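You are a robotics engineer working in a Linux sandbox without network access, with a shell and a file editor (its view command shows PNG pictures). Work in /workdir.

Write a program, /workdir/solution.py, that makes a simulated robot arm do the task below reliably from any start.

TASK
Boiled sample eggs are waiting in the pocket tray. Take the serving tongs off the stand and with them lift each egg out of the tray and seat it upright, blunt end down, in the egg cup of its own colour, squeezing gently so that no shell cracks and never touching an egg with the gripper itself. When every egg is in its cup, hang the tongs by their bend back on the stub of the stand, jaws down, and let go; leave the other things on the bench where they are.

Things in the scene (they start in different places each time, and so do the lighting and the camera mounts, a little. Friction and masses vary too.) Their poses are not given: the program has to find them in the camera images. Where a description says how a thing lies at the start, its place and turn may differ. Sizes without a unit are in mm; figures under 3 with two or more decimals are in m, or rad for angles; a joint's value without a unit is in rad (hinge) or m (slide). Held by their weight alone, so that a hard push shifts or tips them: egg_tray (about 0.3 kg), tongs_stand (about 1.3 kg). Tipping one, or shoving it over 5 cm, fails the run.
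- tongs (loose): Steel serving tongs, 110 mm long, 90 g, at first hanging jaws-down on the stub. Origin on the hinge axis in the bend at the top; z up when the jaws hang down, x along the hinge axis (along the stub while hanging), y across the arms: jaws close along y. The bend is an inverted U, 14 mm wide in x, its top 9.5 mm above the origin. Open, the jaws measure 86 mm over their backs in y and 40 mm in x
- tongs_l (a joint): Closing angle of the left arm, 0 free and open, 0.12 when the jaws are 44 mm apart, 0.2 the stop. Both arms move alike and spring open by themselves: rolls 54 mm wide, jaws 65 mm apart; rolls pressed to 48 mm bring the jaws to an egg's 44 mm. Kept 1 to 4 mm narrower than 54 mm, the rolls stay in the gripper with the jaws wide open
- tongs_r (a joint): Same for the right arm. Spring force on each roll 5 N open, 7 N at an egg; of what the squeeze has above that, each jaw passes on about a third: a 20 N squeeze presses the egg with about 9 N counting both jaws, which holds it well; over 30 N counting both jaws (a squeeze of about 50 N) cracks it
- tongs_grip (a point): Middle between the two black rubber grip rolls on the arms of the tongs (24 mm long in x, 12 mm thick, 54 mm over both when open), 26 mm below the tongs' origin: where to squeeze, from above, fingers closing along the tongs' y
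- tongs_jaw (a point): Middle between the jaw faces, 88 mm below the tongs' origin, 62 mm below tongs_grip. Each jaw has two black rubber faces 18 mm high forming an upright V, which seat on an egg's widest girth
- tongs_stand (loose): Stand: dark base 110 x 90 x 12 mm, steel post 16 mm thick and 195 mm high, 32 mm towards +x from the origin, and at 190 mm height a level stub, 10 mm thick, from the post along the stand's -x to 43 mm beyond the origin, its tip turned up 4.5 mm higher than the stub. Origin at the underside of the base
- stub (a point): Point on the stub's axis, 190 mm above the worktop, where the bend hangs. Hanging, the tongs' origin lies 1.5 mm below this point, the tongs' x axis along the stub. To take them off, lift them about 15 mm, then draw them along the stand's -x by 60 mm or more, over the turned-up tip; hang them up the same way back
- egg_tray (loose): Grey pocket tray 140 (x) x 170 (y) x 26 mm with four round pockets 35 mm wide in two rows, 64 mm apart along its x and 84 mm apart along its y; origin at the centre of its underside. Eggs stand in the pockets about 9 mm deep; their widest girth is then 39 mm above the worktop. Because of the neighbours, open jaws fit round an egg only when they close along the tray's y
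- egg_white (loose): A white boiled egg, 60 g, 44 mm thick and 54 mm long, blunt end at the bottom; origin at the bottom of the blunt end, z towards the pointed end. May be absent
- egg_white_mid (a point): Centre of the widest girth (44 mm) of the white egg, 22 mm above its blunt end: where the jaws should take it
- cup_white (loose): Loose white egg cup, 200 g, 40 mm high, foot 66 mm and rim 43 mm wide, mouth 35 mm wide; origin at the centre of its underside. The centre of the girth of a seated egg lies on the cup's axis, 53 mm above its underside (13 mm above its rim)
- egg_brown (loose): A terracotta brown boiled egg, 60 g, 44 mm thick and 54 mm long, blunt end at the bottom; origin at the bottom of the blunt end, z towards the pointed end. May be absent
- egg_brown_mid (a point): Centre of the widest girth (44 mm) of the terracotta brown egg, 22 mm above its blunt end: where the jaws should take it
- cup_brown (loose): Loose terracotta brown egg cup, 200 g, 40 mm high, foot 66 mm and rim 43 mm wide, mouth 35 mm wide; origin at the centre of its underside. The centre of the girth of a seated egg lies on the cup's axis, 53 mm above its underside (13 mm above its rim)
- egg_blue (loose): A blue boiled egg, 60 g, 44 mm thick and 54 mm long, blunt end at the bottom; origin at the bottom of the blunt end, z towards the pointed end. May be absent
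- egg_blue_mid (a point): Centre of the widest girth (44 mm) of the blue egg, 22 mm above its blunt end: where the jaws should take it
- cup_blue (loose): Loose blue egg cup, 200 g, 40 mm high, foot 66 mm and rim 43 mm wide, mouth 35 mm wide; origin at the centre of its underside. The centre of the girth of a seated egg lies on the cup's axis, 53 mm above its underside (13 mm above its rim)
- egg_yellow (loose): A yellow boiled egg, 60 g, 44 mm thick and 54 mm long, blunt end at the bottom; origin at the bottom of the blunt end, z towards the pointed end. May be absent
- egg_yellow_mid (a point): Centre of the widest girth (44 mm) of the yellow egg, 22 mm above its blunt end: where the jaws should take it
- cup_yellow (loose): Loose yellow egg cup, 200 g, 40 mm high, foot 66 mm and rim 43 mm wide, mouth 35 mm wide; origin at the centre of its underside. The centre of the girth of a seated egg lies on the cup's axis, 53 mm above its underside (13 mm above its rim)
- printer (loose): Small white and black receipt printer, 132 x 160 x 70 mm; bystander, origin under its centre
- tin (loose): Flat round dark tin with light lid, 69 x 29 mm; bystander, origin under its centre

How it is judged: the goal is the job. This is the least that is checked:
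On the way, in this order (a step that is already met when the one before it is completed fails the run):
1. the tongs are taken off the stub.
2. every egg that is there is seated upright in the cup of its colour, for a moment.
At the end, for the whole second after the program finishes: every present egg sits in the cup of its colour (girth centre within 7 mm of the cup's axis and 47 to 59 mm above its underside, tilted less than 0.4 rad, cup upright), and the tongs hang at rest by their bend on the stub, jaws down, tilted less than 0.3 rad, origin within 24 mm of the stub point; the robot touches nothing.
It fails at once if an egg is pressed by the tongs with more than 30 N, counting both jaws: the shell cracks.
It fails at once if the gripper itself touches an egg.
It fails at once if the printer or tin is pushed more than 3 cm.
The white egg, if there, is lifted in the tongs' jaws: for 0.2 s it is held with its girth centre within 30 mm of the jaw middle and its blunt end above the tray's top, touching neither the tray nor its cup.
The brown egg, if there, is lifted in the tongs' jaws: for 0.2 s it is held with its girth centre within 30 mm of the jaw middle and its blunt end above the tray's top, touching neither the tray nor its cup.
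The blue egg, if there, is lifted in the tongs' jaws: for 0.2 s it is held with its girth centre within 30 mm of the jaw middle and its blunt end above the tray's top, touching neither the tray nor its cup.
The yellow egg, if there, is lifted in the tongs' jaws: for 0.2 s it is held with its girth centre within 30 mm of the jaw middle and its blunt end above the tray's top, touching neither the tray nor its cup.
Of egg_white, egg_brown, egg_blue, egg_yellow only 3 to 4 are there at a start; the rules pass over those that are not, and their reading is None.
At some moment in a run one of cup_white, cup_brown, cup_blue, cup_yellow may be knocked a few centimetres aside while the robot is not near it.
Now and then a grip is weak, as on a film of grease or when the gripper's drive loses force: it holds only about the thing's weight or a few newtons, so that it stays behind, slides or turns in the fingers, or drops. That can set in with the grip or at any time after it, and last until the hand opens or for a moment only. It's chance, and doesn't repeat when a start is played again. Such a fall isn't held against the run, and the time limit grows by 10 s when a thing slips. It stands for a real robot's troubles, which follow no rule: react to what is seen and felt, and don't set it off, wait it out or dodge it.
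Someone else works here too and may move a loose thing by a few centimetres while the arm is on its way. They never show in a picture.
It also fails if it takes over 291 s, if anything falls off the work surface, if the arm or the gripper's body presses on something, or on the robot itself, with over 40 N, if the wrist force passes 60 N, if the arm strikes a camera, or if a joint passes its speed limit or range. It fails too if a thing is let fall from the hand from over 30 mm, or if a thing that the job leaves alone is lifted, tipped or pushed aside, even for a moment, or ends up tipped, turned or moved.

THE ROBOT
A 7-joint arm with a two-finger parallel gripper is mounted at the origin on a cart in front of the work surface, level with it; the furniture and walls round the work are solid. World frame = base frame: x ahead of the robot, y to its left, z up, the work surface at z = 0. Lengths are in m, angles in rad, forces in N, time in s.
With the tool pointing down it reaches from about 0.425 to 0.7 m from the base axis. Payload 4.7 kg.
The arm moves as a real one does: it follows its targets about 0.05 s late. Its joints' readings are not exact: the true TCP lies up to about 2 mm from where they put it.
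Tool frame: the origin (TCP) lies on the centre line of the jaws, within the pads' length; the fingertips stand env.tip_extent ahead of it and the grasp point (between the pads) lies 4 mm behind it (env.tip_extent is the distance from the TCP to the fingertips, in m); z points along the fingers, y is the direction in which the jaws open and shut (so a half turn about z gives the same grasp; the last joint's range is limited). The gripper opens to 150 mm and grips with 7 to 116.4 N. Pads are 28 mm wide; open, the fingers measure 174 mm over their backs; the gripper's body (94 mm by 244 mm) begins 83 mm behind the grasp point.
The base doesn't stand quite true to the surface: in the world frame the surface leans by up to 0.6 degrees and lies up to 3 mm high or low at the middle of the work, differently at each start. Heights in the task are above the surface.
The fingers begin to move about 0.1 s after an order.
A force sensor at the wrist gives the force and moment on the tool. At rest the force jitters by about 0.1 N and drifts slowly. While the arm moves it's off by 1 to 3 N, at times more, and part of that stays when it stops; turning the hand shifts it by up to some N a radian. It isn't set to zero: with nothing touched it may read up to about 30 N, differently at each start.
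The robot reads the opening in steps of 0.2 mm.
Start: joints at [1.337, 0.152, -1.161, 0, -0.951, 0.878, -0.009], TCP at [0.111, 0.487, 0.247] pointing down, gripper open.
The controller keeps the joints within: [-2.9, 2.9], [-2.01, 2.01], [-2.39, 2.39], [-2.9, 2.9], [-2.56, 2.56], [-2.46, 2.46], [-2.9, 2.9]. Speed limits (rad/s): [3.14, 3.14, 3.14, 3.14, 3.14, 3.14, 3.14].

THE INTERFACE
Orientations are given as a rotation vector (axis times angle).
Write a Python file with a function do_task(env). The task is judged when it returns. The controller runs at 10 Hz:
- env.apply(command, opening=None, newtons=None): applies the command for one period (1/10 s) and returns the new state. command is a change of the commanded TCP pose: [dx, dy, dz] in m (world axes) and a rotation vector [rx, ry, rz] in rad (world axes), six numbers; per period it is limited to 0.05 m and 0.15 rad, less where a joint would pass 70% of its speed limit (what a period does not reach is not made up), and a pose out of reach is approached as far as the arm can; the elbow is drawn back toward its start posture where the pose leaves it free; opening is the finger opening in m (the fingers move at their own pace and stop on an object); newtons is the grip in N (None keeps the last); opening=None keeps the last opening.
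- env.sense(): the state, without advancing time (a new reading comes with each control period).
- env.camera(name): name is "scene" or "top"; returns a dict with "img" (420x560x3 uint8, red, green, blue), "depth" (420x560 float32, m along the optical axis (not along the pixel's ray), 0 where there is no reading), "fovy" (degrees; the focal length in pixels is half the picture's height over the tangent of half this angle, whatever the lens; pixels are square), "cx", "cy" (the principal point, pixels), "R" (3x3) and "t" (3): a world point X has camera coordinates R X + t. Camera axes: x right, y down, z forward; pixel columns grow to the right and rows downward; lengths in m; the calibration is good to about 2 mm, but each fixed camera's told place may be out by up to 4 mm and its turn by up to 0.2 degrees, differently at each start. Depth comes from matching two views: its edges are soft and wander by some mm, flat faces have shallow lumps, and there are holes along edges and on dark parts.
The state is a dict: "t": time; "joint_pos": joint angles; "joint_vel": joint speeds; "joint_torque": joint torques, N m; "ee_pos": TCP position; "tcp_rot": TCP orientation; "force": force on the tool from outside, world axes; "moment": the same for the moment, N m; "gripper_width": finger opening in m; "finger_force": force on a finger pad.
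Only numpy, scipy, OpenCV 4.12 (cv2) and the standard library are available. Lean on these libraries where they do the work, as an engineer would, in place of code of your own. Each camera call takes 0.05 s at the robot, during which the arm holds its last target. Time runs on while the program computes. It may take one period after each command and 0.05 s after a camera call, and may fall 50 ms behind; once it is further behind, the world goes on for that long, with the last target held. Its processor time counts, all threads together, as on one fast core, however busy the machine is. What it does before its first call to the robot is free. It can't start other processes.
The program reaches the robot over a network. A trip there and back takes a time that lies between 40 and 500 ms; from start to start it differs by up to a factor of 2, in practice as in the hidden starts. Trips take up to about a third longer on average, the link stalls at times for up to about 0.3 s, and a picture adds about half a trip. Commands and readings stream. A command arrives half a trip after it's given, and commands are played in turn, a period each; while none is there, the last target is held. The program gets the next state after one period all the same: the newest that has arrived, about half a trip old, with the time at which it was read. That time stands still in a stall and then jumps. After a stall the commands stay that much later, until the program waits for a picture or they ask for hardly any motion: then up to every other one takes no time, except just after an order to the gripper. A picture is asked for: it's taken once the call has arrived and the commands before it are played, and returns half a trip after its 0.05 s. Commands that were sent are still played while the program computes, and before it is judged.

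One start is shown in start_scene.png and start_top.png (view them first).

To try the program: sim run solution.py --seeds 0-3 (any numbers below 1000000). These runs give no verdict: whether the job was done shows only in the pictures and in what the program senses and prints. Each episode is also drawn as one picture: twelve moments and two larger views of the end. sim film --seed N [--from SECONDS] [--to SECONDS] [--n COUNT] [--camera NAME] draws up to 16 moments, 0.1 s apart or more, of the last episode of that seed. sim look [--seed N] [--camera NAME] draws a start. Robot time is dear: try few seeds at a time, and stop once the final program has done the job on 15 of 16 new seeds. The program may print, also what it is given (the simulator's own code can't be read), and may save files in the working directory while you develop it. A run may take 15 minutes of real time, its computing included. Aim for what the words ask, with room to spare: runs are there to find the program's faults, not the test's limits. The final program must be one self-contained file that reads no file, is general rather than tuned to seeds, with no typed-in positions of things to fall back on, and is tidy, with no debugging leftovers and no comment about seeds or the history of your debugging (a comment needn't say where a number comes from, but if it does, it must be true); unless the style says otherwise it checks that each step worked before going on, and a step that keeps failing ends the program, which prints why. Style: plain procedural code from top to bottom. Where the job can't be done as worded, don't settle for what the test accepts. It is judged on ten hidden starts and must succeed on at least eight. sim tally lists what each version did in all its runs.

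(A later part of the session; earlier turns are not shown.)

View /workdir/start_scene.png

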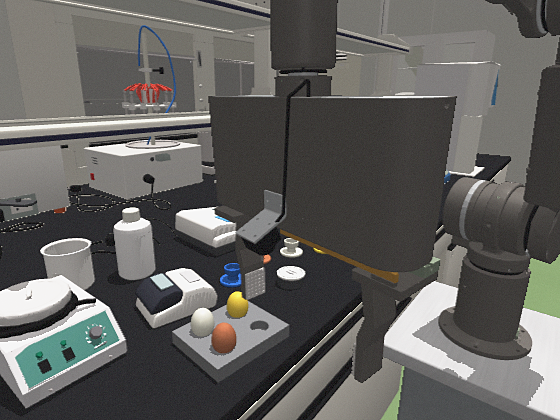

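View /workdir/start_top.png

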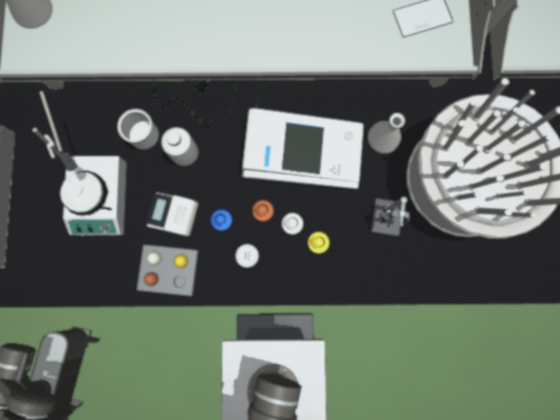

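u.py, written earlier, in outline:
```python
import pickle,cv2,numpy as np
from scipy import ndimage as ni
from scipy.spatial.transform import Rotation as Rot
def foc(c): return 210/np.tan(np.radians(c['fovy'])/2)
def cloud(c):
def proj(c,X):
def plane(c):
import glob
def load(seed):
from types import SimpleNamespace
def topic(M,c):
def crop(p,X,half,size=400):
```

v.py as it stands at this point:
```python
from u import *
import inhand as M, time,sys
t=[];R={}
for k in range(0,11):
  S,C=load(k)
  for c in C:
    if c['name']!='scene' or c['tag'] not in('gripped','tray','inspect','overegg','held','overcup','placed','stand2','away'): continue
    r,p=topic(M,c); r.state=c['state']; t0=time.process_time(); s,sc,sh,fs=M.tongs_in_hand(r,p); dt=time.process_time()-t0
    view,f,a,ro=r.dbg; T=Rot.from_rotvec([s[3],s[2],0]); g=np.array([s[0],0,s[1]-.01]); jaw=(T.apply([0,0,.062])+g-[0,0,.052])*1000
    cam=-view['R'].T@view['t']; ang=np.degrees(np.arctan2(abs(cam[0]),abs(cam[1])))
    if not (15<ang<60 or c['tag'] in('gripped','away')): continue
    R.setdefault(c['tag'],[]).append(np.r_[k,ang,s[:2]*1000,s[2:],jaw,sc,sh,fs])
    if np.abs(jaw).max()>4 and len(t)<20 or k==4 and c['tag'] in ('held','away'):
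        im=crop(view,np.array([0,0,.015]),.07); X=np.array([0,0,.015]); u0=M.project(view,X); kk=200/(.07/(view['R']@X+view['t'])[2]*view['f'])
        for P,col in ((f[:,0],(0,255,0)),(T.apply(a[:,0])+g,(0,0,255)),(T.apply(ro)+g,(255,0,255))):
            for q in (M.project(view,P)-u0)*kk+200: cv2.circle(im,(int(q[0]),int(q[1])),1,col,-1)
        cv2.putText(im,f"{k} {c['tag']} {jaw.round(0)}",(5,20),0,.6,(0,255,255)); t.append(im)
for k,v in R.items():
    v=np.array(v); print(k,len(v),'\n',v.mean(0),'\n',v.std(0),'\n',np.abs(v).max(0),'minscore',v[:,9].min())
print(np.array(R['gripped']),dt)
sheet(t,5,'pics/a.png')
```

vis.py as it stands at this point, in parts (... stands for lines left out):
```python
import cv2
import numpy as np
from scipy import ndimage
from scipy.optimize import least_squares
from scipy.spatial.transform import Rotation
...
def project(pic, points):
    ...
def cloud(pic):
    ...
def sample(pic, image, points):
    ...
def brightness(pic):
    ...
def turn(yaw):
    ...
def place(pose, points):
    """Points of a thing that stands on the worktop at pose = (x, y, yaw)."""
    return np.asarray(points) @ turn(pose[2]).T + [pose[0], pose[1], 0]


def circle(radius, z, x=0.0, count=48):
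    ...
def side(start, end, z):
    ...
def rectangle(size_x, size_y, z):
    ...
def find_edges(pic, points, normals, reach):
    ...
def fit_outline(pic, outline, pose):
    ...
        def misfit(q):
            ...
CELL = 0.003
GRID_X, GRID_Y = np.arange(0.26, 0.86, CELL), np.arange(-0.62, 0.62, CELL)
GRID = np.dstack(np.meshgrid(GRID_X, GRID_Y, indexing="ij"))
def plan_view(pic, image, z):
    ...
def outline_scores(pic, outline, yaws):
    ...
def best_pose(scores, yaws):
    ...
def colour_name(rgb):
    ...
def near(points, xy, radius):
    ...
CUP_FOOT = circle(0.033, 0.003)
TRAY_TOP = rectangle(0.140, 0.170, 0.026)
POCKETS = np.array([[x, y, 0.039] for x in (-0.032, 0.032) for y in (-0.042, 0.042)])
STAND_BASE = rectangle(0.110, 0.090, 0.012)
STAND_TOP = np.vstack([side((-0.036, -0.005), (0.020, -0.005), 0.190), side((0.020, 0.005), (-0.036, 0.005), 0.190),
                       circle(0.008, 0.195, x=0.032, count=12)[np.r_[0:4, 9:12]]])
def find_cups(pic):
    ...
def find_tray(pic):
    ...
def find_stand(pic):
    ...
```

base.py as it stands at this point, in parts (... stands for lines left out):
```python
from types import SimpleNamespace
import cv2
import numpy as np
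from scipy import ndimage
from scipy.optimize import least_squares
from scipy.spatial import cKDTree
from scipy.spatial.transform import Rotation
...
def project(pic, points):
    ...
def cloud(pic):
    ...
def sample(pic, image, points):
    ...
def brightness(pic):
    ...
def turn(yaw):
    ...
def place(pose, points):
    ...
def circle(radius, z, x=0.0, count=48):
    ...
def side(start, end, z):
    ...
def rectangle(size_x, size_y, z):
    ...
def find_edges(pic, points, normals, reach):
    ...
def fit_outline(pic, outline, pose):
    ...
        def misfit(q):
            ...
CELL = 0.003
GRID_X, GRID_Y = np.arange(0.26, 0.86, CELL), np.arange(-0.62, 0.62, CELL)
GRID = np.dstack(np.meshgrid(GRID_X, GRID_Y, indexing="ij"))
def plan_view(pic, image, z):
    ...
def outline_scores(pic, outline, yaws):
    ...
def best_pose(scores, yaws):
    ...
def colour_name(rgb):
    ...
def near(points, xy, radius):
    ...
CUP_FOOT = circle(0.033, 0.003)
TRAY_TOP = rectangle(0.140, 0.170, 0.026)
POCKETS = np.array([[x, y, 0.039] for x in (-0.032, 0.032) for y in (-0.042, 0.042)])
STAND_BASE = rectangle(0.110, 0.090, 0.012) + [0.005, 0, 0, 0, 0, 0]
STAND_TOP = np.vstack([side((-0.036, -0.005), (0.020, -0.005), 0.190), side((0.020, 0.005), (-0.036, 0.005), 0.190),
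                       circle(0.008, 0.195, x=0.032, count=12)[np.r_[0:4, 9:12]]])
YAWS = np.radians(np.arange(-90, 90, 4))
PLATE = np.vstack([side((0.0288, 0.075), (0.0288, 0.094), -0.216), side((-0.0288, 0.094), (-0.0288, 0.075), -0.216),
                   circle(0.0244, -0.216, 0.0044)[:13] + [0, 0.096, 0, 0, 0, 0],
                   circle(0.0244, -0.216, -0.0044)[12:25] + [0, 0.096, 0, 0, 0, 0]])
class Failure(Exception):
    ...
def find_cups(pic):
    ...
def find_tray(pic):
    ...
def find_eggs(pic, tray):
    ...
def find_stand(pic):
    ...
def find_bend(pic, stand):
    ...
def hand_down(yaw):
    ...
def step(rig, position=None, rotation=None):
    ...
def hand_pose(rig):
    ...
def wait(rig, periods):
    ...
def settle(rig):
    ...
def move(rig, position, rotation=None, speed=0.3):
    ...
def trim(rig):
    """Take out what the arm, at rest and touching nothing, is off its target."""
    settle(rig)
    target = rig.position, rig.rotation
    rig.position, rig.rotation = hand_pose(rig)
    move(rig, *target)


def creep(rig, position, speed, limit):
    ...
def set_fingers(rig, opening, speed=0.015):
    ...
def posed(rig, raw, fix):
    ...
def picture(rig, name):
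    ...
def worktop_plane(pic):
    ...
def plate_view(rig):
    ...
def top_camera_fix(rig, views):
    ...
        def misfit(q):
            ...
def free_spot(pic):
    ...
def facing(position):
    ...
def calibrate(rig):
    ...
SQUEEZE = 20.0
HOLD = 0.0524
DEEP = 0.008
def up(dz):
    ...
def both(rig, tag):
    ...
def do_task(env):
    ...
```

```bash
cd /workdir; cat > solution.py <<'E'
"""Serve the boiled eggs with the tongs.

The top camera, calibrated against the hand, says where things are. The scene camera confirms just before each
approach that the target is still there, and shows how the tongs sit in the fingers. After calibration all poses
are in the worktop's frame (z = 0 on the worktop), in m and rad.
"""
from types import SimpleNamespace

import cv2
import numpy as np
from scipy import ndimage
from scipy.optimize import least_squares
from scipy.spatial import cKDTree
from scipy.spatial.transform import Rotation

SQUEEZE = 20.0          # N on the rolls, about 9 N on an egg
CLEAR = 0.085           # finger openings: clear of the tongs,
HOLD = 0.0524           # holding them with the jaws open,
PINCH = 0.040           # and asking for more than an egg allows
GRIP_DEPTH = 0.008      # the rolls are held this far behind the TCP
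GRIP_TO_JAW = 0.062
GRIP_TO_BEND = 0.026
HANGING_GRIP = 0.1625   # height of the rolls while the tongs hang
ABOVE_GIRTH = 0.003     # keeps the jaws' lower ends off the tray
CUP_GIRTH = 0.053
LIFT_OFF, DRAW_OFF = 0.015, 0.070
OVER_EGGS, OVER_STAND, BARE_OVER_STAND = 0.19, 0.30, 0.25   # TCP heights for travel

# Where the hand waits while the cameras look: left for the cups and the stand, right for the tray.
LEFT, RIGHT = (0.44, 0.36), (0.43, -0.05)

# The bench as a grid, for searching.
CELL = 0.003
GRID_X, GRID_Y = np.arange(0.26, 0.86, CELL), np.arange(-0.62, 0.62, CELL)
GRID = np.dstack(np.meshgrid(GRID_X, GRID_Y, indexing="ij"))
YAWS = np.radians(np.arange(-90, 90, 4))


# ---------------------------------------------------------------- shapes

def up(height):
    return np.array([0.0, 0.0, height])


def turn(yaw):
    return Rotation.from_euler("z", yaw).as_matrix()


def place(pose, points):
    """Points of a thing that stands on the worktop at pose = (x, y, yaw)."""
    return np.asarray(points) @ turn(pose[2]).T + [pose[0], pose[1], 0]


def near(points, xy, radius):
    return np.hypot(points[..., 0] - xy[0], points[..., 1] - xy[1]) < radius


def combinations(*axes):
    return np.stack(np.meshgrid(*axes, indexing="ij"), axis=-1).reshape(-1, len(axes))


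def circle(radius, z, x=0.0, y=0.0, count=48):
    """A level outline. Each row of an outline is a point and its outward normal."""
    angles = np.linspace(0, 2 * np.pi, count, endpoint=False)
    normals = np.c_[np.cos(angles), np.sin(angles), np.zeros(count)]
    return np.c_[radius * normals + [x, y, z], normals]


def side(start, end, z):
    """A straight piece of outline with the outside on its right."""
    start, end = np.array(start), np.array(end)
    length = np.linalg.norm(end - start)
    dx, dy = (end - start) / length
    return np.array([[*point, z, dy, -dx, 0] for point in np.linspace(start, end, int(length / 0.003) + 1)])


def rectangle(size_x, size_y, z):
    a, b, gap = size_x / 2, size_y / 2, 0.005
    return np.vstack([side((a, gap - b), (a, b - gap), z), side((a - gap, b), (gap - a, b), z),
                      side((-a, b - gap), (-a, gap - b), z), side((gap - a, -b), (a - gap, -b), z)])


def strokes(lines_mm):
    """Points along straight lines in space, each paired with a point 1 mm further on."""
    rows = []
    for start, end in np.array(lines_mm, float) / 1000:
        length = np.linalg.norm(end - start)
        points = np.linspace(start, end, int(length / 0.003) + 2)
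        rows.append(np.stack([points, points + (end - start) / length * 0.001], axis=1))
    return np.vstack(rows)


CUP_FOOT = circle(0.033, 0.003)
TRAY_TOP = rectangle(0.140, 0.170, 0.026)
POCKETS = np.array([[x, y, 0.039] for x in (-0.032, 0.032) for y in (-0.042, 0.042)])
STAND_BASE = rectangle(0.110, 0.090, 0.012) + [0.005, 0, 0, 0, 0, 0]
STAND_TOP = np.vstack([side((-0.036, -0.005), (0.020, -0.005), 0.190), side((0.020, 0.005), (-0.036, 0.005), 0.190),
                       circle(0.008, 0.195, x=0.032, count=12)[np.r_[0:4, 9:12]]])
STUB = np.linspace([-0.043, 0, 0.19], [0.032, 0, 0.19], 8)
# One rounded end of the bright plate on the back of the gripper's body, in the tool frame.
PLATE = np.vstack([side((0.0288, 0.075), (0.0288, 0.094), -0.216), side((-0.0288, 0.094), (-0.0288, 0.075), -0.216),
                   circle(0.0244, -0.216, 0.0044, 0.096)[:13], circle(0.0244, -0.216, -0.0044, 0.096)[12:25]])


# ---------------------------------------------------------------- pictures

def posed(rig, raw, fix):
    """A picture with its camera's pose corrected by fix (shift, rotation vector) and put in the worktop's frame."""
    rotation = raw["R"] @ Rotation.from_rotvec(fix[3:]).as_matrix()
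    position = -raw["R"].T @ raw["t"] + fix[:3]
    return {"img": raw["img"], "depth": raw["depth"], "centre": np.array([raw["cx"], raw["cy"]]),
            "f": raw["img"].shape[0] / 2 / np.tan(np.radians(raw["fovy"]) / 2),
            "R": rotation @ rig.lean.as_matrix(), "t": rotation @ (rig.origin - position)}


def picture(rig, name):
    pic = posed(rig, rig.env.camera(name), rig.fix[name])
    return {**pic, "depth": pic["depth"] * rig.depth_scale[name]}


def camera_position(pic):
    return -pic["R"].T @ pic["t"]


def project(pic, points):
    local = points @ pic["R"].T + pic["t"]
    return local[..., :2] / local[..., 2:] * pic["f"] + pic["centre"]


def cloud(pic):
    """The point that each pixel sees, NaN where there is no depth."""
    depth = np.where(pic["depth"] > 0, pic["depth"], np.nan)
    rows, columns = np.indices(depth.shape)
    rays = np.dstack([(np.dstack([columns, rows]) - pic["centre"]) / pic["f"], np.ones(depth.shape)])
    return (rays * depth[..., None] - pic["t"]) @ pic["R"]


def sample(pic, image, points, method=cv2.INTER_CUBIC):
    """An image's values at a 2-D array of points in space."""
    return cv2.remap(image, project(pic, points).astype(np.float32), None, method, borderMode=cv2.BORDER_REPLICATE)


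def plan_view(pic, image, z):
    return sample(pic, image, np.dstack([GRID, np.full(GRID.shape[:2], z)]))


def brightness(pic):
    return pic["img"].max(axis=2).astype(np.float32)


def log_brightness(pic):
    return np.log(cv2.GaussianBlur(brightness(pic), (0, 0), 0.6) + 5)


def edge_field(level, softness):
    """Gradients along rows and columns, shortened to under 1 so that light and shade hardly matter."""
    gradient = np.dstack(np.gradient(level))
    return gradient / (np.linalg.norm(gradient, axis=2, keepdims=True) + softness)


def colour_name(rgb):
    red, green, blue = rgb
    if min(rgb) > 0.7 * max(rgb):
        return "white"
    if blue > red:
        return "blue"
    return "yellow" if green > 0.7 * red else "brown"


def outline_scores(pic, outline, yaws):
    """For every yaw and grid cell, from -1 to 1, how well the picture shows a bright thing with this outline."""
    field = edge_field(np.log(np.clip(plan_view(pic, brightness(pic), outline[:, 2].mean()), 10, None)), 0.04)
    half = int(np.linalg.norm(outline[:, :2], axis=1).max() / CELL) + 2
    scores = []
    for yaw in yaws:
        i, j, _ = np.round(outline[:, :3] @ turn(yaw).T / CELL + half).astype(int).T
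        kernel = np.zeros((2 * half + 1, 2 * half + 1, 3), np.float32)
        np.add.at(kernel, (i, j), -outline[:, 3:] @ turn(yaw).T / len(outline))
        scores.append(sum(cv2.filter2D(field[..., k], -1, kernel[..., k], borderType=cv2.BORDER_CONSTANT) for k in (0, 1)))
    return np.array(scores)


def best_pose(scores):
    k, i, j = np.unravel_index(scores.argmax(), scores.shape)
    return np.array([GRID_X[i], GRID_Y[j], YAWS[k]])


def find_edges(pic, points, normals, reach):
    """How far along each normal the brightness falls most steeply, and how steeply, in levels per mm."""
    spacing = 0.0005
    along = np.arange(-reach, reach + spacing / 2, spacing)
    profiles = sample(pic, brightness(pic), points[:, None] + along[:, None] * normals[:, None])
    fall = -ndimage.gaussian_filter1d(profiles, 2.0, axis=1, order=1, mode="nearest") / (spacing * 1000)
    peak = fall.max(axis=1)
    weight = np.clip(fall - 0.7 * peak[:, None], 0, None) + 1e-9
    weight *= np.abs(along - along[fall.argmax(axis=1)][:, None]) < 0.004
    offset = weight @ along / weight.sum(axis=1)
    return offset, np.where(np.abs(offset) < reach - 0.0015, peak, 0)


def fit_outline(pic, outline, pose):
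    """Refine a pose on the edges. Returns it, the share of the outline seen, and how much larger the thing looks."""
    guess = np.r_[pose, 0.0]
    for reach in (0.008, 0.006):
        points, normals = place(guess, outline[:, :3]), outline[:, 3:] @ turn(guess[2]).T
        offset, steepness = find_edges(pic, points, normals, reach)
        edges = points + offset[:, None] * normals
        weight = np.clip(steepness / 4 - 0.25, 0, 1)

        def misfit_mm(q):
            return weight * (np.sum((edges - place(q, outline[:, :3])) * normals, axis=1) - q[3]) * 1000

        guess = least_squares(lambda q: np.r_[misfit_mm(q), q[2] - pose[2]], guess,
                              loss="cauchy", f_scale=0.7, x_scale=[1, 1, 10, 1]).x
    return guess[:3], np.mean((weight > 0.3) & (np.abs(misfit_mm(guess)) < 1.5 * weight)), guess[3]


# ---------------------------------------------------------------- things in the top picture

def worktop_plane(pic):
    """(a, b, c) of z = a x + b y + c, fitted to the dark bench."""
    points = cloud(pic)[(brightness(pic) < 95) & (pic["depth"] > 0)]
    points = points[(np.abs(points[:, 0] - 0.53) < 0.2) & (np.abs(points[:, 1]) < 0.48)]
    rows, plane = np.c_[points[:, :2], np.ones(len(points))], np.zeros(3)
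    for band in (0.025, 0.012, 0.007, 0.007):
        keep = np.abs(rows @ plane - points[:, 2]) < band
        plane = np.linalg.lstsq(rows[keep], points[keep, 2], rcond=None)[0]
    return plane


def find_cups(pic):
    """Colour -> (x, y). The tin's lid looks like a white cup, but it is wider and high at its edge."""
    points = cloud(pic)
    scores = outline_scores(pic, CUP_FOOT, [0.0])[0]
    peaks = np.argwhere((scores == ndimage.maximum_filter(scores, 11)) & (scores > 0.6))
    cups = {}
    for i, j in sorted(peaks, key=lambda peak: scores[tuple(peak)]):
        pose, seen, larger = fit_outline(pic, CUP_FOOT, [GRID_X[i], GRID_Y[j], 0.0])
        edge = points[near(points, pose, 0.034) & ~near(points, pose, 0.027), 2]
        if seen < 0.6 or not -0.0005 < larger < 0.003 or len(edge) < 20:
            continue
        ring = place(pose, circle(0.027, 0.005)[:, :3])
        colour = colour_name(np.median(sample(pic, pic["img"], ring[None])[0], axis=0))
        if colour != "white" or larger / 0.002 + np.percentile(edge, 35) / 0.012 < 2.4:
            cups[colour] = pose[:2]
    return cups


def egg_at(pic, points, girth):
    """Colour of the egg that stands with its girth centre here, None if there is none."""
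    top = near(points, girth, 0.013)
    if top.sum() > 10 and 0.003 < np.median(points[top, 2]) - girth[2] < 0.045:
        return colour_name(np.median(pic["img"][top], axis=0))
    return None


def find_tray(pic):
    """The tray's yaw and, by colour, the girth centres of its eggs. None if it is not seen."""
    pose, seen, _ = fit_outline(pic, TRAY_TOP, best_pose(outline_scores(pic, TRAY_TOP, YAWS)))
    if seen < 0.6:
        return None
    points = cloud(pic)
    eggs = {egg_at(pic, points, girth): girth for girth in place(pose, POCKETS)}
    return pose[2], {colour: girth for colour, girth in eggs.items() if colour}


def find_stand(pic):
    """The stand's pose, None if it is not seen. It is sought where something slim rises over a low base."""
    heights = np.nan_to_num(cloud(pic)[..., 2], nan=0.05).astype(np.float32)
    high = ndimage.uniform_filter(np.float32(np.abs(plan_view(pic, heights, 0.19) - 0.16) < 0.05), 30)
    low = ndimage.uniform_filter(np.float32(plan_view(pic, heights, 0.012) < 0.025), 30)
    scores = outline_scores(pic, STAND_BASE, YAWS) + outline_scores(pic, STAND_TOP, YAWS)
    start = best_pose(scores * ((high > 0.002) & (low > 0.25)))
    pose, seen, _ = fit_outline(pic, np.vstack([STAND_BASE, STAND_TOP, STAND_TOP]), start)
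    return pose if seen > 0.5 else None


def find_bend(pic, stand):
    """Where along the stand's x the tongs hang, from their bright shoulders. None if they do not."""
    points = (cloud(pic) - place(stand, up(0))) @ turn(stand[2])
    arms = (np.abs(points - [-0.012, 0, 0.14]) < [0.028, 0.05, 0.05]).all(axis=2) & (np.abs(points[..., 1]) > 0.014)
    if arms.sum() < 25:
        return None
    xs = np.arange(-0.040, 0.0201, 0.0005)
    shoulders = np.array([[[x, y, 0.190 - 0.9 * abs(y)] for x in xs] for y in (-0.016, -0.012, 0.012, 0.016)])
    profile = sample(pic, brightness(pic), place(stand, shoulders)).mean(axis=0)
    peak = profile.argmax()
    weight = np.clip(profile - (profile[peak] + np.median(profile)) / 2, 0, None) * (np.abs(xs - xs[peak]) < 0.012)
    return weight @ xs / weight.sum()


# ---------------------------------------------------------------- things in the scene picture

def unmoved(before, now, xy, radius, heights):
    """Whether the edges of the thing at xy lie in the same pixels in both pictures."""
    points = cloud(before)
    thing = near(points, xy, radius) & (points[..., 2] > heights[0]) & (points[..., 2] < heights[1])
    if thing.sum() < 30:
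        return False
    mask = ndimage.binary_dilation(thing)
    template = edge_field(log_brightness(before), 0.1) * mask[..., None]
    rows, columns = ndimage.find_objects(mask.astype(int))[0]
    margin = 20
    field = np.pad(edge_field(log_brightness(now), 0.1), [(margin, margin), (margin, margin), (0, 0)])
    window = field[rows.start:rows.stop + 2 * margin, columns.start:columns.stop + 2 * margin]
    match = cv2.matchTemplate(window, template[rows, columns], cv2.TM_CCORR) / np.sum(template ** 2)
    return match[margin, margin] >= max(match.max(), 0.45)


def edge_support(pic, field, stroke_sets):
    """For each set of strokes, from 0 to 1, how well the picture's edges of either sense run along them."""
    along = project(pic, stroke_sets[:, :, 1]) - project(pic, stroke_sets[:, :, 0])
    along /= np.linalg.norm(along, axis=-1, keepdims=True)
    gradient = sample(pic, field, stroke_sets[:, :, 0], cv2.INTER_LINEAR)
    return np.abs(gradient[..., 1] * along[..., 1] - gradient[..., 0] * along[..., 0]).mean(axis=1)


def slip_pose(slip):
    """Middle of the rolls and turn of the tongs in the tool frame, for slip = (along x, along z, about y, about x)."""
    x, z, pitch, roll = np.transpose(slip)
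    return np.stack([x, 0 * x, z - GRIP_DEPTH], axis=-1), Rotation.from_rotvec(np.stack([roll, pitch, 0 * x], axis=-1))


def jaw_shift(slip):
    grip, tilt = slip_pose(slip)
    return grip + tilt.apply(up(GRIP_TO_JAW)) - up(GRIP_TO_JAW - GRIP_DEPTH)


def measure_slip(rig, pic):
    """How the tongs sit in the fingers. The outlines are in mm, with +x and +y on the camera's side."""
    position, rotation = hand_pose(rig)
    view = {**pic, "R": pic["R"] @ rotation.as_matrix(), "t": pic["t"] + pic["R"] @ position}
    mirror = np.r_[np.sign(camera_position(view))[:2], 1]
    level = log_brightness(pic)
    field = edge_field(level, 0.25)
    steel = np.float32(pic["img"].min(axis=2) > np.maximum(0.75 * brightness(pic), 70))
    pad = rig.state["gripper_width"] * 500

    # The fingers show by how much the camera is out.
    fingers = strokes([[(x, y, -22), (x, y, 6)] for x, y in ((-13.5, pad + 11), (13.5, pad + 0.5), (13.5, -pad - 9.5))]
                      + [[(13.5, -pad - 3, 8), (13.5, -pad - 8.5, 8)]] + 2 * [[(-12, pad + 11, 8), (12, pad + 11, 8)]])
    pixels = combinations(*2 * [np.arange(-4.5, 4.6, 0.25)])
    shifts = pixels @ view["R"][:2] * view["t"][2] / view["f"]
    support = edge_support(view, field, fingers * mirror + shifts[:, None, None])
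    view["centre"] = view["centre"] + pixels[np.argmax(support - 0.003 * np.sum(pixels ** 2, axis=1))]

    def on_arm(x, y, z):
        return x, y - np.sign(y) * (27 - pad) * (z + 28) / 26, z

    pieces = [(25.5, 20, 35.5, 38), (37, 44, 40, 66), (-26.5, 18, -38.5, 38), (-5, -32, -20.5, -19)]
    edges = strokes([[on_arm(x, y0, z0), on_arm(x, y1, z1)] for y0, z0, y1, z1 in pieces for x in (-8, 8)]
                    + 3 * [[on_arm(-6, 40, 71.5), on_arm(6, 40, 71.5)]]) * mirror
    middles = strokes([[on_arm(0, y0, z0), on_arm(0, y1, z1)] for y0, z0, y1, z1 in pieces[:2]])[:, 0] * mirror
    far_roll = np.array([[x, 6 - pad, z] for z in (-2, -10, 6) for x in (-8, -4, 0, 4, 8)]) / 1000 * mirror

    def score(slips):
        grips, tilts = slip_pose(slips)
        turns = tilts.as_matrix().transpose(0, 2, 1)

        def moved(points):
            return (points.reshape(-1, 3) @ turns + grips[:, None]).reshape(-1, *points.shape)

        on, above, below = sample(view, level, moved(far_roll), cv2.INTER_LINEAR).reshape(-1, 3, 5).transpose(1, 0, 2)
        return (edge_support(view, field, moved(edges))
                + 0.2 * np.clip(np.minimum(above, below) - on, 0, 1).mean(axis=1)
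                + 0.2 * sample(view, steel, moved(middles), cv2.INTER_LINEAR).mean(axis=1)
                - 0.01 * np.linalg.norm(slips / [0.005, 0.005, 0.1, 0.05], axis=1))

    slips = combinations(np.arange(-9, 10, 3) / 1000, np.arange(-6, 19, 2) / 1000, np.arange(-0.6, 0.61, 0.04), [-0.06, 0, 0.06])
    best = slips[np.argsort(-score(slips))[:12]]
    slips = (best[:, None] + combinations(*4 * [[-1, -0.5, 0, 0.5, 1]]) * [0.002, 0.0015, 0.03, 0.04]).reshape(-1, 4)
    return slips[score(slips).argmax()]


# ---------------------------------------------------------------- moving

def hand_down(yaw):
    return Rotation.from_euler("z", yaw) * Rotation.from_euler("y", np.pi)


def hand_pose(rig):
    back = rig.lean.inv()
    return back.apply(rig.state["ee_pos"] - rig.origin), back * Rotation.from_rotvec(rig.state["tcp_rot"])


def hand_for(rig, grip, yaw):
    """The hand's pose that holds the tongs upright with the middle of their rolls at grip."""
    offset, tilt = slip_pose(rig.slip)
    rotation = hand_down(yaw) * tilt.inv()
    return grip - rotation.apply(offset), rotation


def step(rig, position, rotation):
    change = rig.lean.apply([position - rig.position, (rotation * rig.rotation.inv()).as_rotvec()])
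    rig.state = rig.env.apply(change.ravel(), rig.opening, SQUEEZE)
    rig.position, rig.rotation = position, rotation


def wait(rig, periods):
    for _ in range(periods):
        step(rig, rig.position, rig.rotation)


def settle(rig):
    wait(rig, 3)
    for _ in range(12):
        if np.abs(rig.state["joint_vel"]).max() < 0.008:
            break
        wait(rig, 1)


def move(rig, position, rotation=None, speed=0.3):
    """A straight move with a smooth start and stop."""
    start, start_rotation = rig.position, rig.rotation
    shift = np.asarray(position) - start
    spin = np.zeros(3) if rotation is None else (rotation * start_rotation.inv()).as_rotvec()
    distance, angle = np.linalg.norm(shift), np.linalg.norm(spin)
    seconds = max(np.pi / 2 * max(distance / speed, angle / 0.9), 3 * np.sqrt(distance), np.sqrt(angle))
    for phase in np.linspace(0, np.pi, int(seconds * 10) + 2)[1:]:
        share = (1 - np.cos(phase)) / 2
        step(rig, start + share * shift, Rotation.from_rotvec(share * spin) * start_rotation)


def trim(rig):
    """Take out what the arm, at rest and touching nothing, is off its target."""
    for _ in range(3):
        settle(rig)
        position, rotation = rig.position, rig.rotation
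        rig.position, rig.rotation = hand_pose(rig)
        miss = np.linalg.norm(position - rig.position)
        move(rig, position, rotation)
        if miss < 0.003:
            settle(rig)
            return
    raise RuntimeError(f"the arm does not reach {np.round(rig.position, 3)}")


def creep(rig, position, speed, limit):
    """Move slowly. If a force over the limit is felt, stop, ease it off and return False."""
    settle(rig)
    start, zero, pressed = rig.position, rig.state["force"], 0
    count = int(np.linalg.norm(position - start) / speed * 10) + 1
    for share in np.r_[np.linspace(0, 1, count + 1)[1:], 1, 1, 1]:
        if pressed:
            wait(rig, 1)
        else:
            step(rig, start + share * (position - start), rig.rotation)
        pressed = pressed + 1 if np.linalg.norm(rig.state["force"] - zero) > limit else 0
        if pressed == 2:
            move(rig, hand_pose(rig)[0])
            return False
    move(rig, position)
    return True


def set_fingers(rig, opening, speed=0.015):
    for width in np.linspace(rig.opening, opening, int(abs(opening - rig.opening) / speed * 10) + 2)[1:]:
        rig.opening = width
        wait(rig, 1)
    wait(rig, 6)


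def safe_height(rig, start, end):
    """TCP height at which whatever the hand carries clears everything between two places."""
    if not rig.has_tongs:
        return BARE_OVER_STAND
    path = cKDTree(np.linspace(start[:2], end[:2], 40))
    by_stand = path.query(place(rig.stand, STUB)[:, :2])[0].min() < 0.095
    return (OVER_STAND if by_stand else OVER_EGGS) + max(rig.slip[1], 0)


def travel(rig, position, rotation):
    """Straight up, across and straight down."""
    height = max(safe_height(rig, rig.position, position), position[2])
    if rig.position[2] < height - 0.005:
        move(rig, np.r_[rig.position[:2], height], speed=0.2)
    move(rig, np.r_[position[:2], height], rotation)
    move(rig, position, speed=0.2)


def roomy_yaw(rig, top, cup):
    """The hand's yaw over a cup that best keeps its body off the stand and the jaws off the cup's neighbours."""
    points = cloud(top)
    neighbours = points[near(points, cup, 0.09) & ~near(points, cup, 0.033) & (np.abs(points[..., 2] - 0.065) < 0.03)]
    stub = place(rig.stand, STUB)

    def gap(obstacles, yaw, middle, half_size):
        local = ((obstacles - np.r_[cup, 0]) @ turn(yaw))[:, :2] - middle
        return np.linalg.norm(np.clip(np.abs(local) - half_size, 0, None), axis=1).min(initial=1.0)

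    def room(yaw):
        body, jaws = gap(stub, yaw, (0.015, 0), (0.047, 0.125)), gap(neighbours, yaw, (0, 0), (0.020, 0.043))
        return np.sqrt(min(body / 0.05, 1)) + np.sqrt(min(jaws / 0.025, 1)) - 0.03 * abs(yaw)

    return max(np.radians(np.arange(-130, 131, 5)), key=room)


# ---------------------------------------------------------------- calibration

def show_plate(rig, position):
    move(rig, position, hand_down(np.arctan2(position[1], position[0]) - 0.4), speed=0.35)


def plate_view(rig):
    settle(rig)
    raw = rig.env.camera("top")
    wait(rig, 1)
    position, rotation = hand_pose(rig)
    return raw, rotation.apply(PLATE[:, :3]) + position, rotation.apply(PLATE[:, 3:])


def top_camera_fix(rig, views):
    """The small correction of the top camera's pose that puts the plate's edge where the arm says it is."""
    fix = np.zeros(6)
    for reach in (0.014, 0.007, 0.005):
        marks = []
        for raw, points, normals in views:
            pic = posed(rig, raw, fix)
            offset, steepness = find_edges(pic, points, normals, reach)
            edges = points + offset[:, None] * normals
            good = (steepness > 5) & (sample(pic, brightness(pic), (edges + 0.005 * normals)[None])[0] < 100)
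            one_mm = project(pic, edges + 0.001 * normals) - project(pic, edges)
            to_mm = one_mm / np.sum(one_mm ** 2, axis=1, keepdims=True)
            marks.append((raw, points[good], project(pic, edges[good]), to_mm[good]))

        def misfit_mm(q):
            return np.concatenate([np.sum((pixels - project(posed(rig, raw, q), points)) * to_mm, axis=1)
                                   for raw, points, pixels, to_mm in marks])

        fix = least_squares(lambda q: np.r_[misfit_mm(q), q[:3] / 0.004, q[3:] / 0.0012], fix,
                            loss="soft_l1", f_scale=0.7, x_scale=0.001).x
    if np.sum(np.abs(misfit_mm(fix)) < 1) < 40:
        raise RuntimeError("the top camera does not show the hand well enough for calibration")
    return fix


def free_spot(pics):
    """A bare place near the middle of the bench with room for the fingers and the gripper's body."""
    plane = worktop_plane(pics[0])
    points = np.vstack([cloud(pic).reshape(-1, 3) for pic in pics])
    points = points[(points[:, 2] < 0.21) & (points[:, 0] > 0.25)]
    height = points[:, 2] - points[:, :2] @ plane[:2] - plane[2]
    radius, angle = combinations(np.arange(0.43, 0.63, 0.01), np.arange(-0.6, 0.6, 0.03)).T
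    spots = np.c_[radius * np.cos(angle), radius * np.sin(angle)]
    room = np.minimum(cKDTree(points[height > 0.014, :2]).query(spots)[0] - 0.03,
                      cKDTree(points[height > 0.065, :2]).query(spots)[0] - 0.125)
    spot = spots[np.argmax(np.minimum(room, 0.06) - 0.05 * np.abs(spots[:, 1]))]
    return np.r_[spot, spot @ plane[:2] + plane[2]]


def touch_worktop(rig, first, views):
    """Feel for the worktop with the shut fingers and return the point touched. Adds views of the plate on the way."""
    for _ in range(3):
        show_plate(rig, [0.38, -0.25, BARE_OVER_STAND])
        views.append(plate_view(rig))
        spot = free_spot([first, picture(rig, "top")])
        show_plate(rig, np.r_[spot[:2], BARE_OVER_STAND])
        views.append(plate_view(rig))
        move(rig, spot + up(0.065))
        touched = None
        if creep(rig, spot + up(0.025), 0.03, 5):
            views.append(plate_view(rig))
            if not creep(rig, spot - up(0.01), 0.007, 4):
                touched = hand_pose(rig)[0] - up(rig.env.tip_extent)
        move(rig, np.r_[spot[:2], BARE_OVER_STAND])
        if touched is not None and abs(touched[2]) < 0.009:
            return touched
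    raise RuntimeError("the worktop was not felt where it should be")


def calibrate(rig):
    """Fit the top camera to the arm, then find the worktop's frame: its slope by sight, its height by touch."""
    first = picture(rig, "top")
    show_plate(rig, [0.38, 0.25, BARE_OVER_STAND])
    trim(rig)
    views = [plate_view(rig)]
    touched = touch_worktop(rig, first, views)
    slope = (worktop_plane(first) + worktop_plane(picture(rig, "scene")))[:2] / 2
    rig.fix["top"] = top_camera_fix(rig, views)
    rig.lean, rig.origin = Rotation.from_rotvec([slope[1], -slope[0], 0]), up(touched[2] - slope @ touched[:2])
    rig.position, rig.rotation = rig.lean.inv().apply(rig.position - rig.origin), rig.lean.inv() * rig.rotation
    for name in ("top", "scene"):
        pic = picture(rig, name)
        height = camera_position(pic)[2]
        rig.depth_scale[name] = height / (height - worktop_plane(pic) @ np.r_[touched[:2], 1])
    rig.scene_camera = camera_position(pic)


# ---------------------------------------------------------------- looking and checking

def holds_tongs(rig):
    return rig.state["gripper_width"] > 0.042 and rig.state["finger_force"] > 0.5


def holds_egg(rig):
    return 0.0457 < rig.state["gripper_width"] < 0.0495 and rig.state["finger_force"] > 0.6 * SQUEEZE


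def check_tongs(rig, scene, other_yaw):
    """Keep rig.slip up to date. A change counts only if it also shows in a view from the other side."""
    def differs(slip):
        return np.any(np.abs(jaw_shift(slip) - jaw_shift(rig.slip)) > [0.005, 0.006, 0.004])

    if not holds_tongs(rig):
        raise RuntimeError("the tongs have fallen out of the fingers")
    slip = measure_slip(rig, scene)
    if differs(slip):
        move(rig, rig.position, hand_down(other_yaw))
        settle(rig)
        second = measure_slip(rig, picture(rig, "scene"))
        if differs(second) and differs((slip + second) / 2):
            rig.slip = (slip + second) / 2
            print("The tongs have slipped: their jaws are off by", np.round(jaw_shift(rig.slip) * 1000), "mm.")


def look(rig, lookout):
    """Go to a lookout, take the top and the scene picture, and check the tongs if they are in the hand."""
    to_camera = rig.scene_camera[:2] - lookout
    side_on = np.arctan2(to_camera[1], to_camera[0]) - np.pi / 2
    travel(rig, np.r_[lookout, safe_height(rig, lookout, lookout)], hand_down(side_on - 0.6))
    settle(rig)
    top, scene = picture(rig, "top"), picture(rig, "scene")
    if rig.has_tongs:
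        check_tongs(rig, scene, side_on + 0.6)
    return top, scene


def look_for_stand(rig):
    for lookout in (LEFT, (LEFT[0] + 0.05, LEFT[1] - 0.15), LEFT):
        top, scene = look(rig, lookout)
        stand = find_stand(top)
        if stand is not None:
            rig.stand = stand
            return top, scene
    raise RuntimeError("the stand is not to be seen")


def still_there(rig, before, xy, radius, heights):
    """Last check before an approach. If the scene camera is in doubt, a fresh top picture that agrees settles it."""
    if unmoved(before, picture(rig, "scene"), xy, radius, heights):
        return True
    if rig.doubted is not None and near(rig.doubted, xy, 0.002):
        return True
    print("The thing at", np.round(xy[:2], 3), "may have been moved: looking again.")
    rig.doubted = np.array(xy)
    return False


# ---------------------------------------------------------------- the job

def let_go(rig):
    set_fingers(rig, 0.058)
    set_fingers(rig, CLEAR, speed=0.06)
    rig.has_tongs, rig.slip = False, np.zeros(4)
    move(rig, np.r_[rig.position[:2], BARE_OVER_STAND], speed=0.12)


def draw_tongs_off(rig, grasp):
    """Grip the hanging tongs and take them off the stub. If they do not come along, leave them on it."""
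    set_fingers(rig, 0.058, speed=0.06)
    set_fingers(rig, HOLD)
    if not holds_tongs(rig):
        return False
    lifted = grasp + up(LIFT_OFF)
    away = lifted - turn(rig.stand[2]) @ [DRAW_OFF, 0, 0]
    for target in (lifted, (lifted + away) / 2, away):
        free = creep(rig, target, 0.03, 3.5)
        if not holds_tongs(rig):
            return False
        if target is away and free:
            return True
        if not free or measure_slip(rig, picture(rig, "scene"))[1] > 0.005:
            break
    creep(rig, lifted, 0.03, 3.5)
    creep(rig, grasp, 0.008, 2)
    return False


def take_tongs(rig):
    for _ in range(5):
        top, scene = look_for_stand(rig)
        rig.cups.update(find_cups(top))
        bend = find_bend(top, rig.stand)
        if bend is None:
            raise RuntimeError("the tongs are not on the stub")
        grasp, rotation = hand_for(rig, place(rig.stand, [bend, 0, HANGING_GRIP]), rig.stand[2])
        rig.opening = CLEAR
        travel(rig, np.r_[grasp[:2], BARE_OVER_STAND], rotation)
        trim(rig)
        if not still_there(rig, scene, rig.stand, 0.06, (0.025, 0.18)):
            continue
        move(rig, grasp + up(0.05), speed=0.1)
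        if not creep(rig, grasp, 0.04, 4):
            continue
        if draw_tongs_off(rig, grasp):
            rig.has_tongs = True
            if rig.hanging_place is None:
                rig.hanging_place = bend
            return
        print("The tongs did not come along: gripping them again.")
        let_go(rig)
    raise RuntimeError("the tongs could not be taken off the stub")


def hang_tongs(rig):
    for _ in range(4):
        _, scene = look_for_stand(rig)
        hung, rotation = hand_for(rig, place(rig.stand, [rig.hanging_place, 0, HANGING_GRIP]), rig.stand[2])
        lifted = hung + up(LIFT_OFF)
        away = lifted - turn(rig.stand[2]) @ [DRAW_OFF, 0, 0]
        travel(rig, away, rotation)
        trim(rig)
        if not (holds_tongs(rig) and still_there(rig, scene, rig.stand, 0.06, (0.008, 0.09))):
            continue
        if creep(rig, lifted, 0.03, 3):
            move(rig, hung + up(0.005), speed=0.02)
            creep(rig, hung - up(0.005), 0.006, 2)
            let_go(rig)
            return
        print("The tongs met the stand: trying again.")
        move(rig, away, speed=0.04)
    raise RuntimeError("the tongs could not be hung on the stub")


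def pick_egg(rig, scene, girth, yaw):
    at_egg, rotation = hand_for(rig, girth + up(GRIP_TO_JAW + ABOVE_GIRTH), yaw)
    travel(rig, at_egg + up(0.06), rotation)
    trim(rig)
    if not (holds_tongs(rig) and still_there(rig, scene, girth, 0.03, (0.034, 0.08))):
        return False
    if creep(rig, at_egg, 0.035, 4):
        set_fingers(rig, PINCH)
        if holds_egg(rig):
            move(rig, at_egg + up(0.015), speed=0.04)
            settle(rig)
            if holds_egg(rig):
                return True
            move(rig, at_egg, speed=0.04)
        rig.weak_grip = rig.state["finger_force"] < 0.6 * SQUEEZE
        set_fingers(rig, HOLD)
    print("The jaws did not get the egg: trying again.")
    move(rig, at_egg + up(0.06), speed=0.08)
    return False


def seat_egg(rig, colour):
    lookout = LEFT
    for _ in range(6):
        top, scene = look(rig, lookout)
        if not holds_egg(rig):
            print(f"The {colour} egg has dropped out of the jaws.")
            rig.weak_grip = rig.state["finger_force"] < 0.6 * SQUEEZE
            set_fingers(rig, HOLD)
            return False
        cups, stand = find_cups(top), find_stand(top)
        rig.cups.update(cups)
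        if stand is not None:
            rig.stand = stand
        if colour not in cups:
            lookout = RIGHT if lookout == LEFT else LEFT
            continue
        grip = np.r_[cups[colour], CUP_GIRTH + GRIP_TO_JAW + ABOVE_GIRTH]
        seated, rotation = hand_for(rig, grip, roomy_yaw(rig, top, cups[colour]))
        travel(rig, seated + up(0.04), rotation)
        trim(rig)
        if not (holds_egg(rig) and still_there(rig, scene, cups[colour], 0.036, (0.008, 0.045))):
            continue
        if creep(rig, seated + up(0.008), 0.025, 4):
            creep(rig, seated - up(0.005), 0.006, 3)
            if hand_pose(rig)[0][2] < seated[2] + 0.006:
                set_fingers(rig, HOLD)
                move(rig, seated + up(0.05), speed=0.08)
                return True
        print(f"The {colour} egg does not go down into its cup: looking again.")
    raise RuntimeError(f"the {colour} egg could not be seated")


def serve_eggs(rig):
    """Move the eggs from the tray to their cups and return the colours of all that were there."""
    colours, served = set(), set()
    for _ in range(10):
        top, scene = look(rig, RIGHT)
        if rig.slip.any() or rig.weak_grip:
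            print("Hanging the tongs up to take a fresh grip.")
            hang_tongs(rig)
            take_tongs(rig)
            rig.weak_grip = False
            continue
        tray = find_tray(top)
        if tray is None:
            continue
        yaw, eggs = tray
        colours |= set(eggs)
        if not eggs:
            return colours
        # The farthest cup first, so that seated eggs do not hide empty cups from the scene camera.
        colour = max(eggs, key=lambda name: np.linalg.norm(rig.cups.get(name, eggs[name][:2]) - rig.scene_camera[:2]))
        if pick_egg(rig, scene, eggs[colour], yaw) and seat_egg(rig, colour):
            served.add(colour)
        if served == colours:
            return colours
    raise RuntimeError("the tray could not be emptied")


def check_result(rig, colours):
    top, _ = look_for_stand(rig)
    if find_bend(top, rig.stand) is None:
        raise RuntimeError("the tongs are not on the stub")
    missing = set(colours)
    for lookout in (None, RIGHT):
        if lookout and missing:
            top, _ = look(rig, lookout)
        rig.cups.update(find_cups(top))
        points = cloud(top)
        missing -= {name for name, cup in rig.cups.items() if egg_at(top, points, np.r_[cup, CUP_GIRTH]) == name}
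    if missing or not colours:
        raise RuntimeError("not every egg is in its cup: " + (", ".join(sorted(missing)) or "none was found"))


def do_task(env):
    state = env.sense()
    rig = SimpleNamespace(
        env=env, state=state, position=state["ee_pos"], rotation=Rotation.from_rotvec(state["tcp_rot"]), opening=0.0,
        lean=Rotation.identity(), origin=np.zeros(3), scene_camera=None,
        fix={"top": np.zeros(6), "scene": np.zeros(6)}, depth_scale={"top": 1.0, "scene": 1.0},
        stand=None, hanging_place=None, cups={}, doubted=None, has_tongs=False, weak_grip=False, slip=np.zeros(4))
    try:
        calibrate(rig)
        take_tongs(rig)
        colours = serve_eggs(rig)
        hang_tongs(rig)
        check_result(rig, colours)
        print("Done: the", ", ".join(sorted(colours)), "eggs are in their cups and the tongs hang on the stub.")
    except RuntimeError as reason:
        print(f"Stopped: {reason}.")
E
cat >> u.py <<'E'
def topic(M,c):
    r=SimpleNamespace(**c['rig']); r.state=c['state']; p=M.posed(r,c,r.fix[c['name']]); p['depth']=p['depth']*(getattr(r,'scale',None) or r.depth_scale)[c['name']]; return r,p
E
cat > v.py <<'E'
from u import *
import solution as M, time
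R={}
src=open('solution.py').read().replace("return match[margin, margin] >= max(match.max(), 0.45)","return bool(match[margin, margin] >= max(match.max(), 0.45)),round(float(match[margin,margin]),2)").replace("if arms.sum() < 25:","print(arms.sum(),end=' ')\n    if arms.sum() < 25:")
exec(src,M.__dict__)
for k in range(0,11):
  S,C=load(k); print('\nseed',k); ref=None; cups0=None
  for i,c in enumerate(C):
    if not c['tag']: continue
    r,p=topic(M,c); tag=c['tag']
    if c['name']=='top':
        if tag in('stand','stand2','end'):
            st=M.find_stand(p); b=M.find_bend(p,st); cups=M.find_cups(p); P=M.cloud(p); print(tag,b and round(b*1000,1),{n:M.egg_at(p,P,np.r_[x,.053]) for n,x in cups.items()})
            if tag=='stand': cups0=cups
        if tag=='tray': print('tray',list(M.find_tray(p)[1]))
        if tag=='held':
            cups=M.find_cups(p)
            if len(cups)!=4: print('CUPS',cups)
    else:
        if tag=='overegg': print(' egg',M.unmoved(tray,p,r.position,.03,(.034,.08)),end='')
        if tag=='overcup': print(' cup',M.unmoved(ref,p,r.position,.036,(.008,.045)),end='')
        if tag=='overstand': print(' stand',M.unmoved(ref,p,st,.06,(.025,.18)))
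        if tag=='away': print(' away',M.unmoved(ref,p,st,.06,(.008,.09)))
        if tag=='tray': tray=p
        if tag=='stand': s0=p
        if tag=='held' and cups0:
            for n in cups0:
                if n in cups and np.linalg.norm(cups[n]-cups0[n])>.003: print(' KNOCK',(cups[n]-cups0[n])*1000,M.unmoved(s0,p,cups0[n],.036,(.008,.045)))
            cups0=None
        if tag in('stand','held','stand2'): ref=p
        if tag in('tray','inspect','held','stand2','gripped'):
            position,rotation=M.hand_pose(r); cam=rotation.inv().apply(M.camera_position(p)-position); ang=np.degrees(np.arctan2(abs(cam[0]),abs(cam[1])))
            if 25<ang<46 or tag=='gripped': s=M.measure_slip(r,p); R.setdefault(tag,[]).append(np.r_[M.jaw_shift(s)*1000,s[1]*1000])
for k,v in R.items(): v=np.array(v); print(k,len(v),v.mean(0),v.std(0),abs(v).max(0))
E
python3 v.py
```

```text

seed 0
50 stand -5.8 {'blue': None, 'brown': None, 'white': None, 'yellow': None}
 stand (True, 0.71)
tray ['yellow', 'blue', 'white', 'brown']
 egg (False, 0.51) KNOCK [-67.43  10.31] (False, -0.06)
 cup (True, 0.74) egg (False, 0.04) cup (False, 0.21) egg (False, 0.09)
seed 1
61 stand -7.8 {'brown': None, 'yellow': None, 'white': None, 'blue': None}
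 stand (True, 0.93)
tray ['white', 'blue', 'yellow']
 egg (False, 0.76) KNOCK [-38.63  58.48] (False, 0.05)
 cup (True, 0.71) egg (False, 0.19) cup (True, 0.53) egg (False, 0.72) cup (True, 0.79)2 stand2 None {'yellow': 'yellow', 'white': 'white', 'brown': None}
 away (True, 0.99)
89 end -8.3 {'yellow': 'yellow', 'white': 'white', 'brown': None}

seed 2
81 stand -7.2 {'yellow': None, 'brown': None, 'blue': None, 'white': None}
 stand (True, 0.92)
tray ['yellow', 'white', 'brown', 'blue']
 egg (False, 0.88) KNOCK [-28.95  35.84] (False, -0.09)
 cup (True, 0.87) egg (False, 0.83) cup (True, 0.91) egg (False, 0.67) cup (True, 0.9) egg (True, 0.75) cup (True, 0.85)0 stand2 None {'brown': 'brown', 'white': 'white', 'blue': 'blue'}
 away (True, 0.99)
80 end -7.0 {'brown': 'brown', 'white': 'white', 'blue': 'blue'}

seed 3
67 stand -6.9 {'brown': None, 'blue': None, 'white': None}

seed 4
111 stand -6.4 {'blue': None, 'white': None, 'brown': None, 'yellow': None}
 stand (True, 0.87)
tray ['brown', 'blue', 'yellow']
 egg (False, 0.52) cup (False, 0.44) egg (False, 0.58) cup (False, 0.38) egg (False, 0.76) cup (False, 0.41)4 stand2 None {'blue': 'blue', 'brown': 'brown', 'yellow': 'yellow', 'white': None}
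 away (True, 0.89)
87 end -6.0 {'blue': 'blue', 'brown': 'brown', 'yellow': 'yellow', 'white': None}

seed 5
69 stand -7.2 {'yellow': None, 'white': None, 'blue': None, 'brown': None}
 stand (True, 0.89)
tray ['blue', 'brown', 'white']
 egg (False, 0.44) cup (True, 0.71) egg (False, 0.35) cup (True, 0.69) egg (False, 0.48) cup (True, 0.79)2 stand2 None {'blue': 'blue', 'brown': 'brown', 'white': 'white', 'yellow': None}
 away (True, 0.8)
79 end -6.5 {'blue': 'blue', 'white': 'white', 'brown': 'brown', 'yellow': None}

seed 6
62 stand -7.0 {'brown': None, 'yellow': None, 'white': None}
 stand (True, 0.97)
tray ['white', 'blue', 'brown']
 egg (False, 0.8) cup (True, 0.59) egg (True, 0.69) cup (True, 0.55) egg (False, 0.3) cup (True, 0.59)0 stand2 None {'brown': 'brown', 'white': 'white', 'yellow': None}
 away (True, 0.98)
112 end -7.2 {'brown': 'brown', 'white': 'white', 'yellow': None}

seed 7
78 stand -6.3 {'yellow': None, 'blue': None, 'brown': None}
 stand (True, 0.81)
tray ['white', 'yellow', 'blue']
 egg (True, 0.5) KNOCK [-50.71 -25.65] (False, -0.01)
 cup (False, 0.33) egg (False, 0.25) cup (False, 0.4) egg (False, 0.19) cup (False, 0.34)6 stand2 None {'yellow': 'yellow', 'blue': 'blue', 'brown': None}
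 away (True, 0.78)
71 end -4.8 {'yellow': 'yellow', 'blue': 'blue', 'brown': None}

seed 8
93 stand -6.1 {'brown': None, 'yellow': None, 'white': None, 'blue': None}
 stand (True, 0.89)
tray ['brown', 'yellow', 'white', 'blue']
 egg (False, 0.34) cup (False, 0.32) egg (False, 0.53) cup (False, 0.64) egg (False, 0.58) cup (False, 0.43) egg (False, 0.21) cup (False, 0.41)0 stand2 None {'yellow': 'yellow', 'brown': 'brown', 'blue': 'blue', 'white': 'white'}
 away (True, 0.63)
81 end -7.0 {'yellow': 'yellow', 'brown': 'brown', 'blue': 'blue', 'white': 'white'}

seed 9
101 stand -6.8 {'yellow': None, 'brown': None, 'white': None, 'blue': None}
 stand (True, 0.96)
tray ['yellow', 'brown', 'blue', 'white']
 egg (False, 0.53) KNOCK [-48.42  37.61] (False, 0.0)
 cup (True, 0.57) egg (False, 0.36) cup (True, 0.81) egg (False, 0.59) cup (True, 0.81) egg (True, 0.72) cup (True, 0.8)0 stand2 None {'yellow': 'yellow', 'blue': 'blue', 'brown': 'brown', 'white': 'white'}
 away (True, 0.98)
101 end -7.4 {'yellow': 'yellow', 'blue': 'blue', 'brown': 'brown', 'white': 'white'}

seed 10
52 stand -6.4 {'blue': None, 'yellow': None, 'brown': None, 'white': None}
 stand (True, 0.94)
tray ['yellow', 'white', 'blue']
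 egg (False, 0.84) cup (True, 0.72) egg (False, 0.96) cup (True, 0.74) egg (False, 0.43) cup False0 stand2 None {'blue': 'blue', 'white': 'white', 'yellow': 'yellow', 'brown': None}
 away (True, 0.72)
107 end -7.0 {'blue': 'blue', 'white': 'white', 'yellow': 'yellow', 'brown': None}
gripped 10 [ 2.14  1.11 -0.82 -0.62] [2.56 1.61 1.2  1.08] [6.8  4.94 3.32 2.75]
tray 10 [ 0.12 -1.61  0.03  0.1 ] [1.67 2.22 0.8  0.86] [3.   4.95 1.78 2.  ]
inspect 10 [ 0.22 -0.12  0.04  0.05] [1.66 0.37 0.5  0.5 ] [2.55 1.24 0.76 0.75]
held 11 [ 0.8   0.11 -0.91 -0.86] [1.21 0.83 0.53 0.55] [3.03 1.24 1.54 1.5 ]
stand2 9 [-0.84 -0.69 -0.35 -0.31] [1.07 1.03 0.88 0.9 ] [2.   2.48 2.01 2.  ]
```

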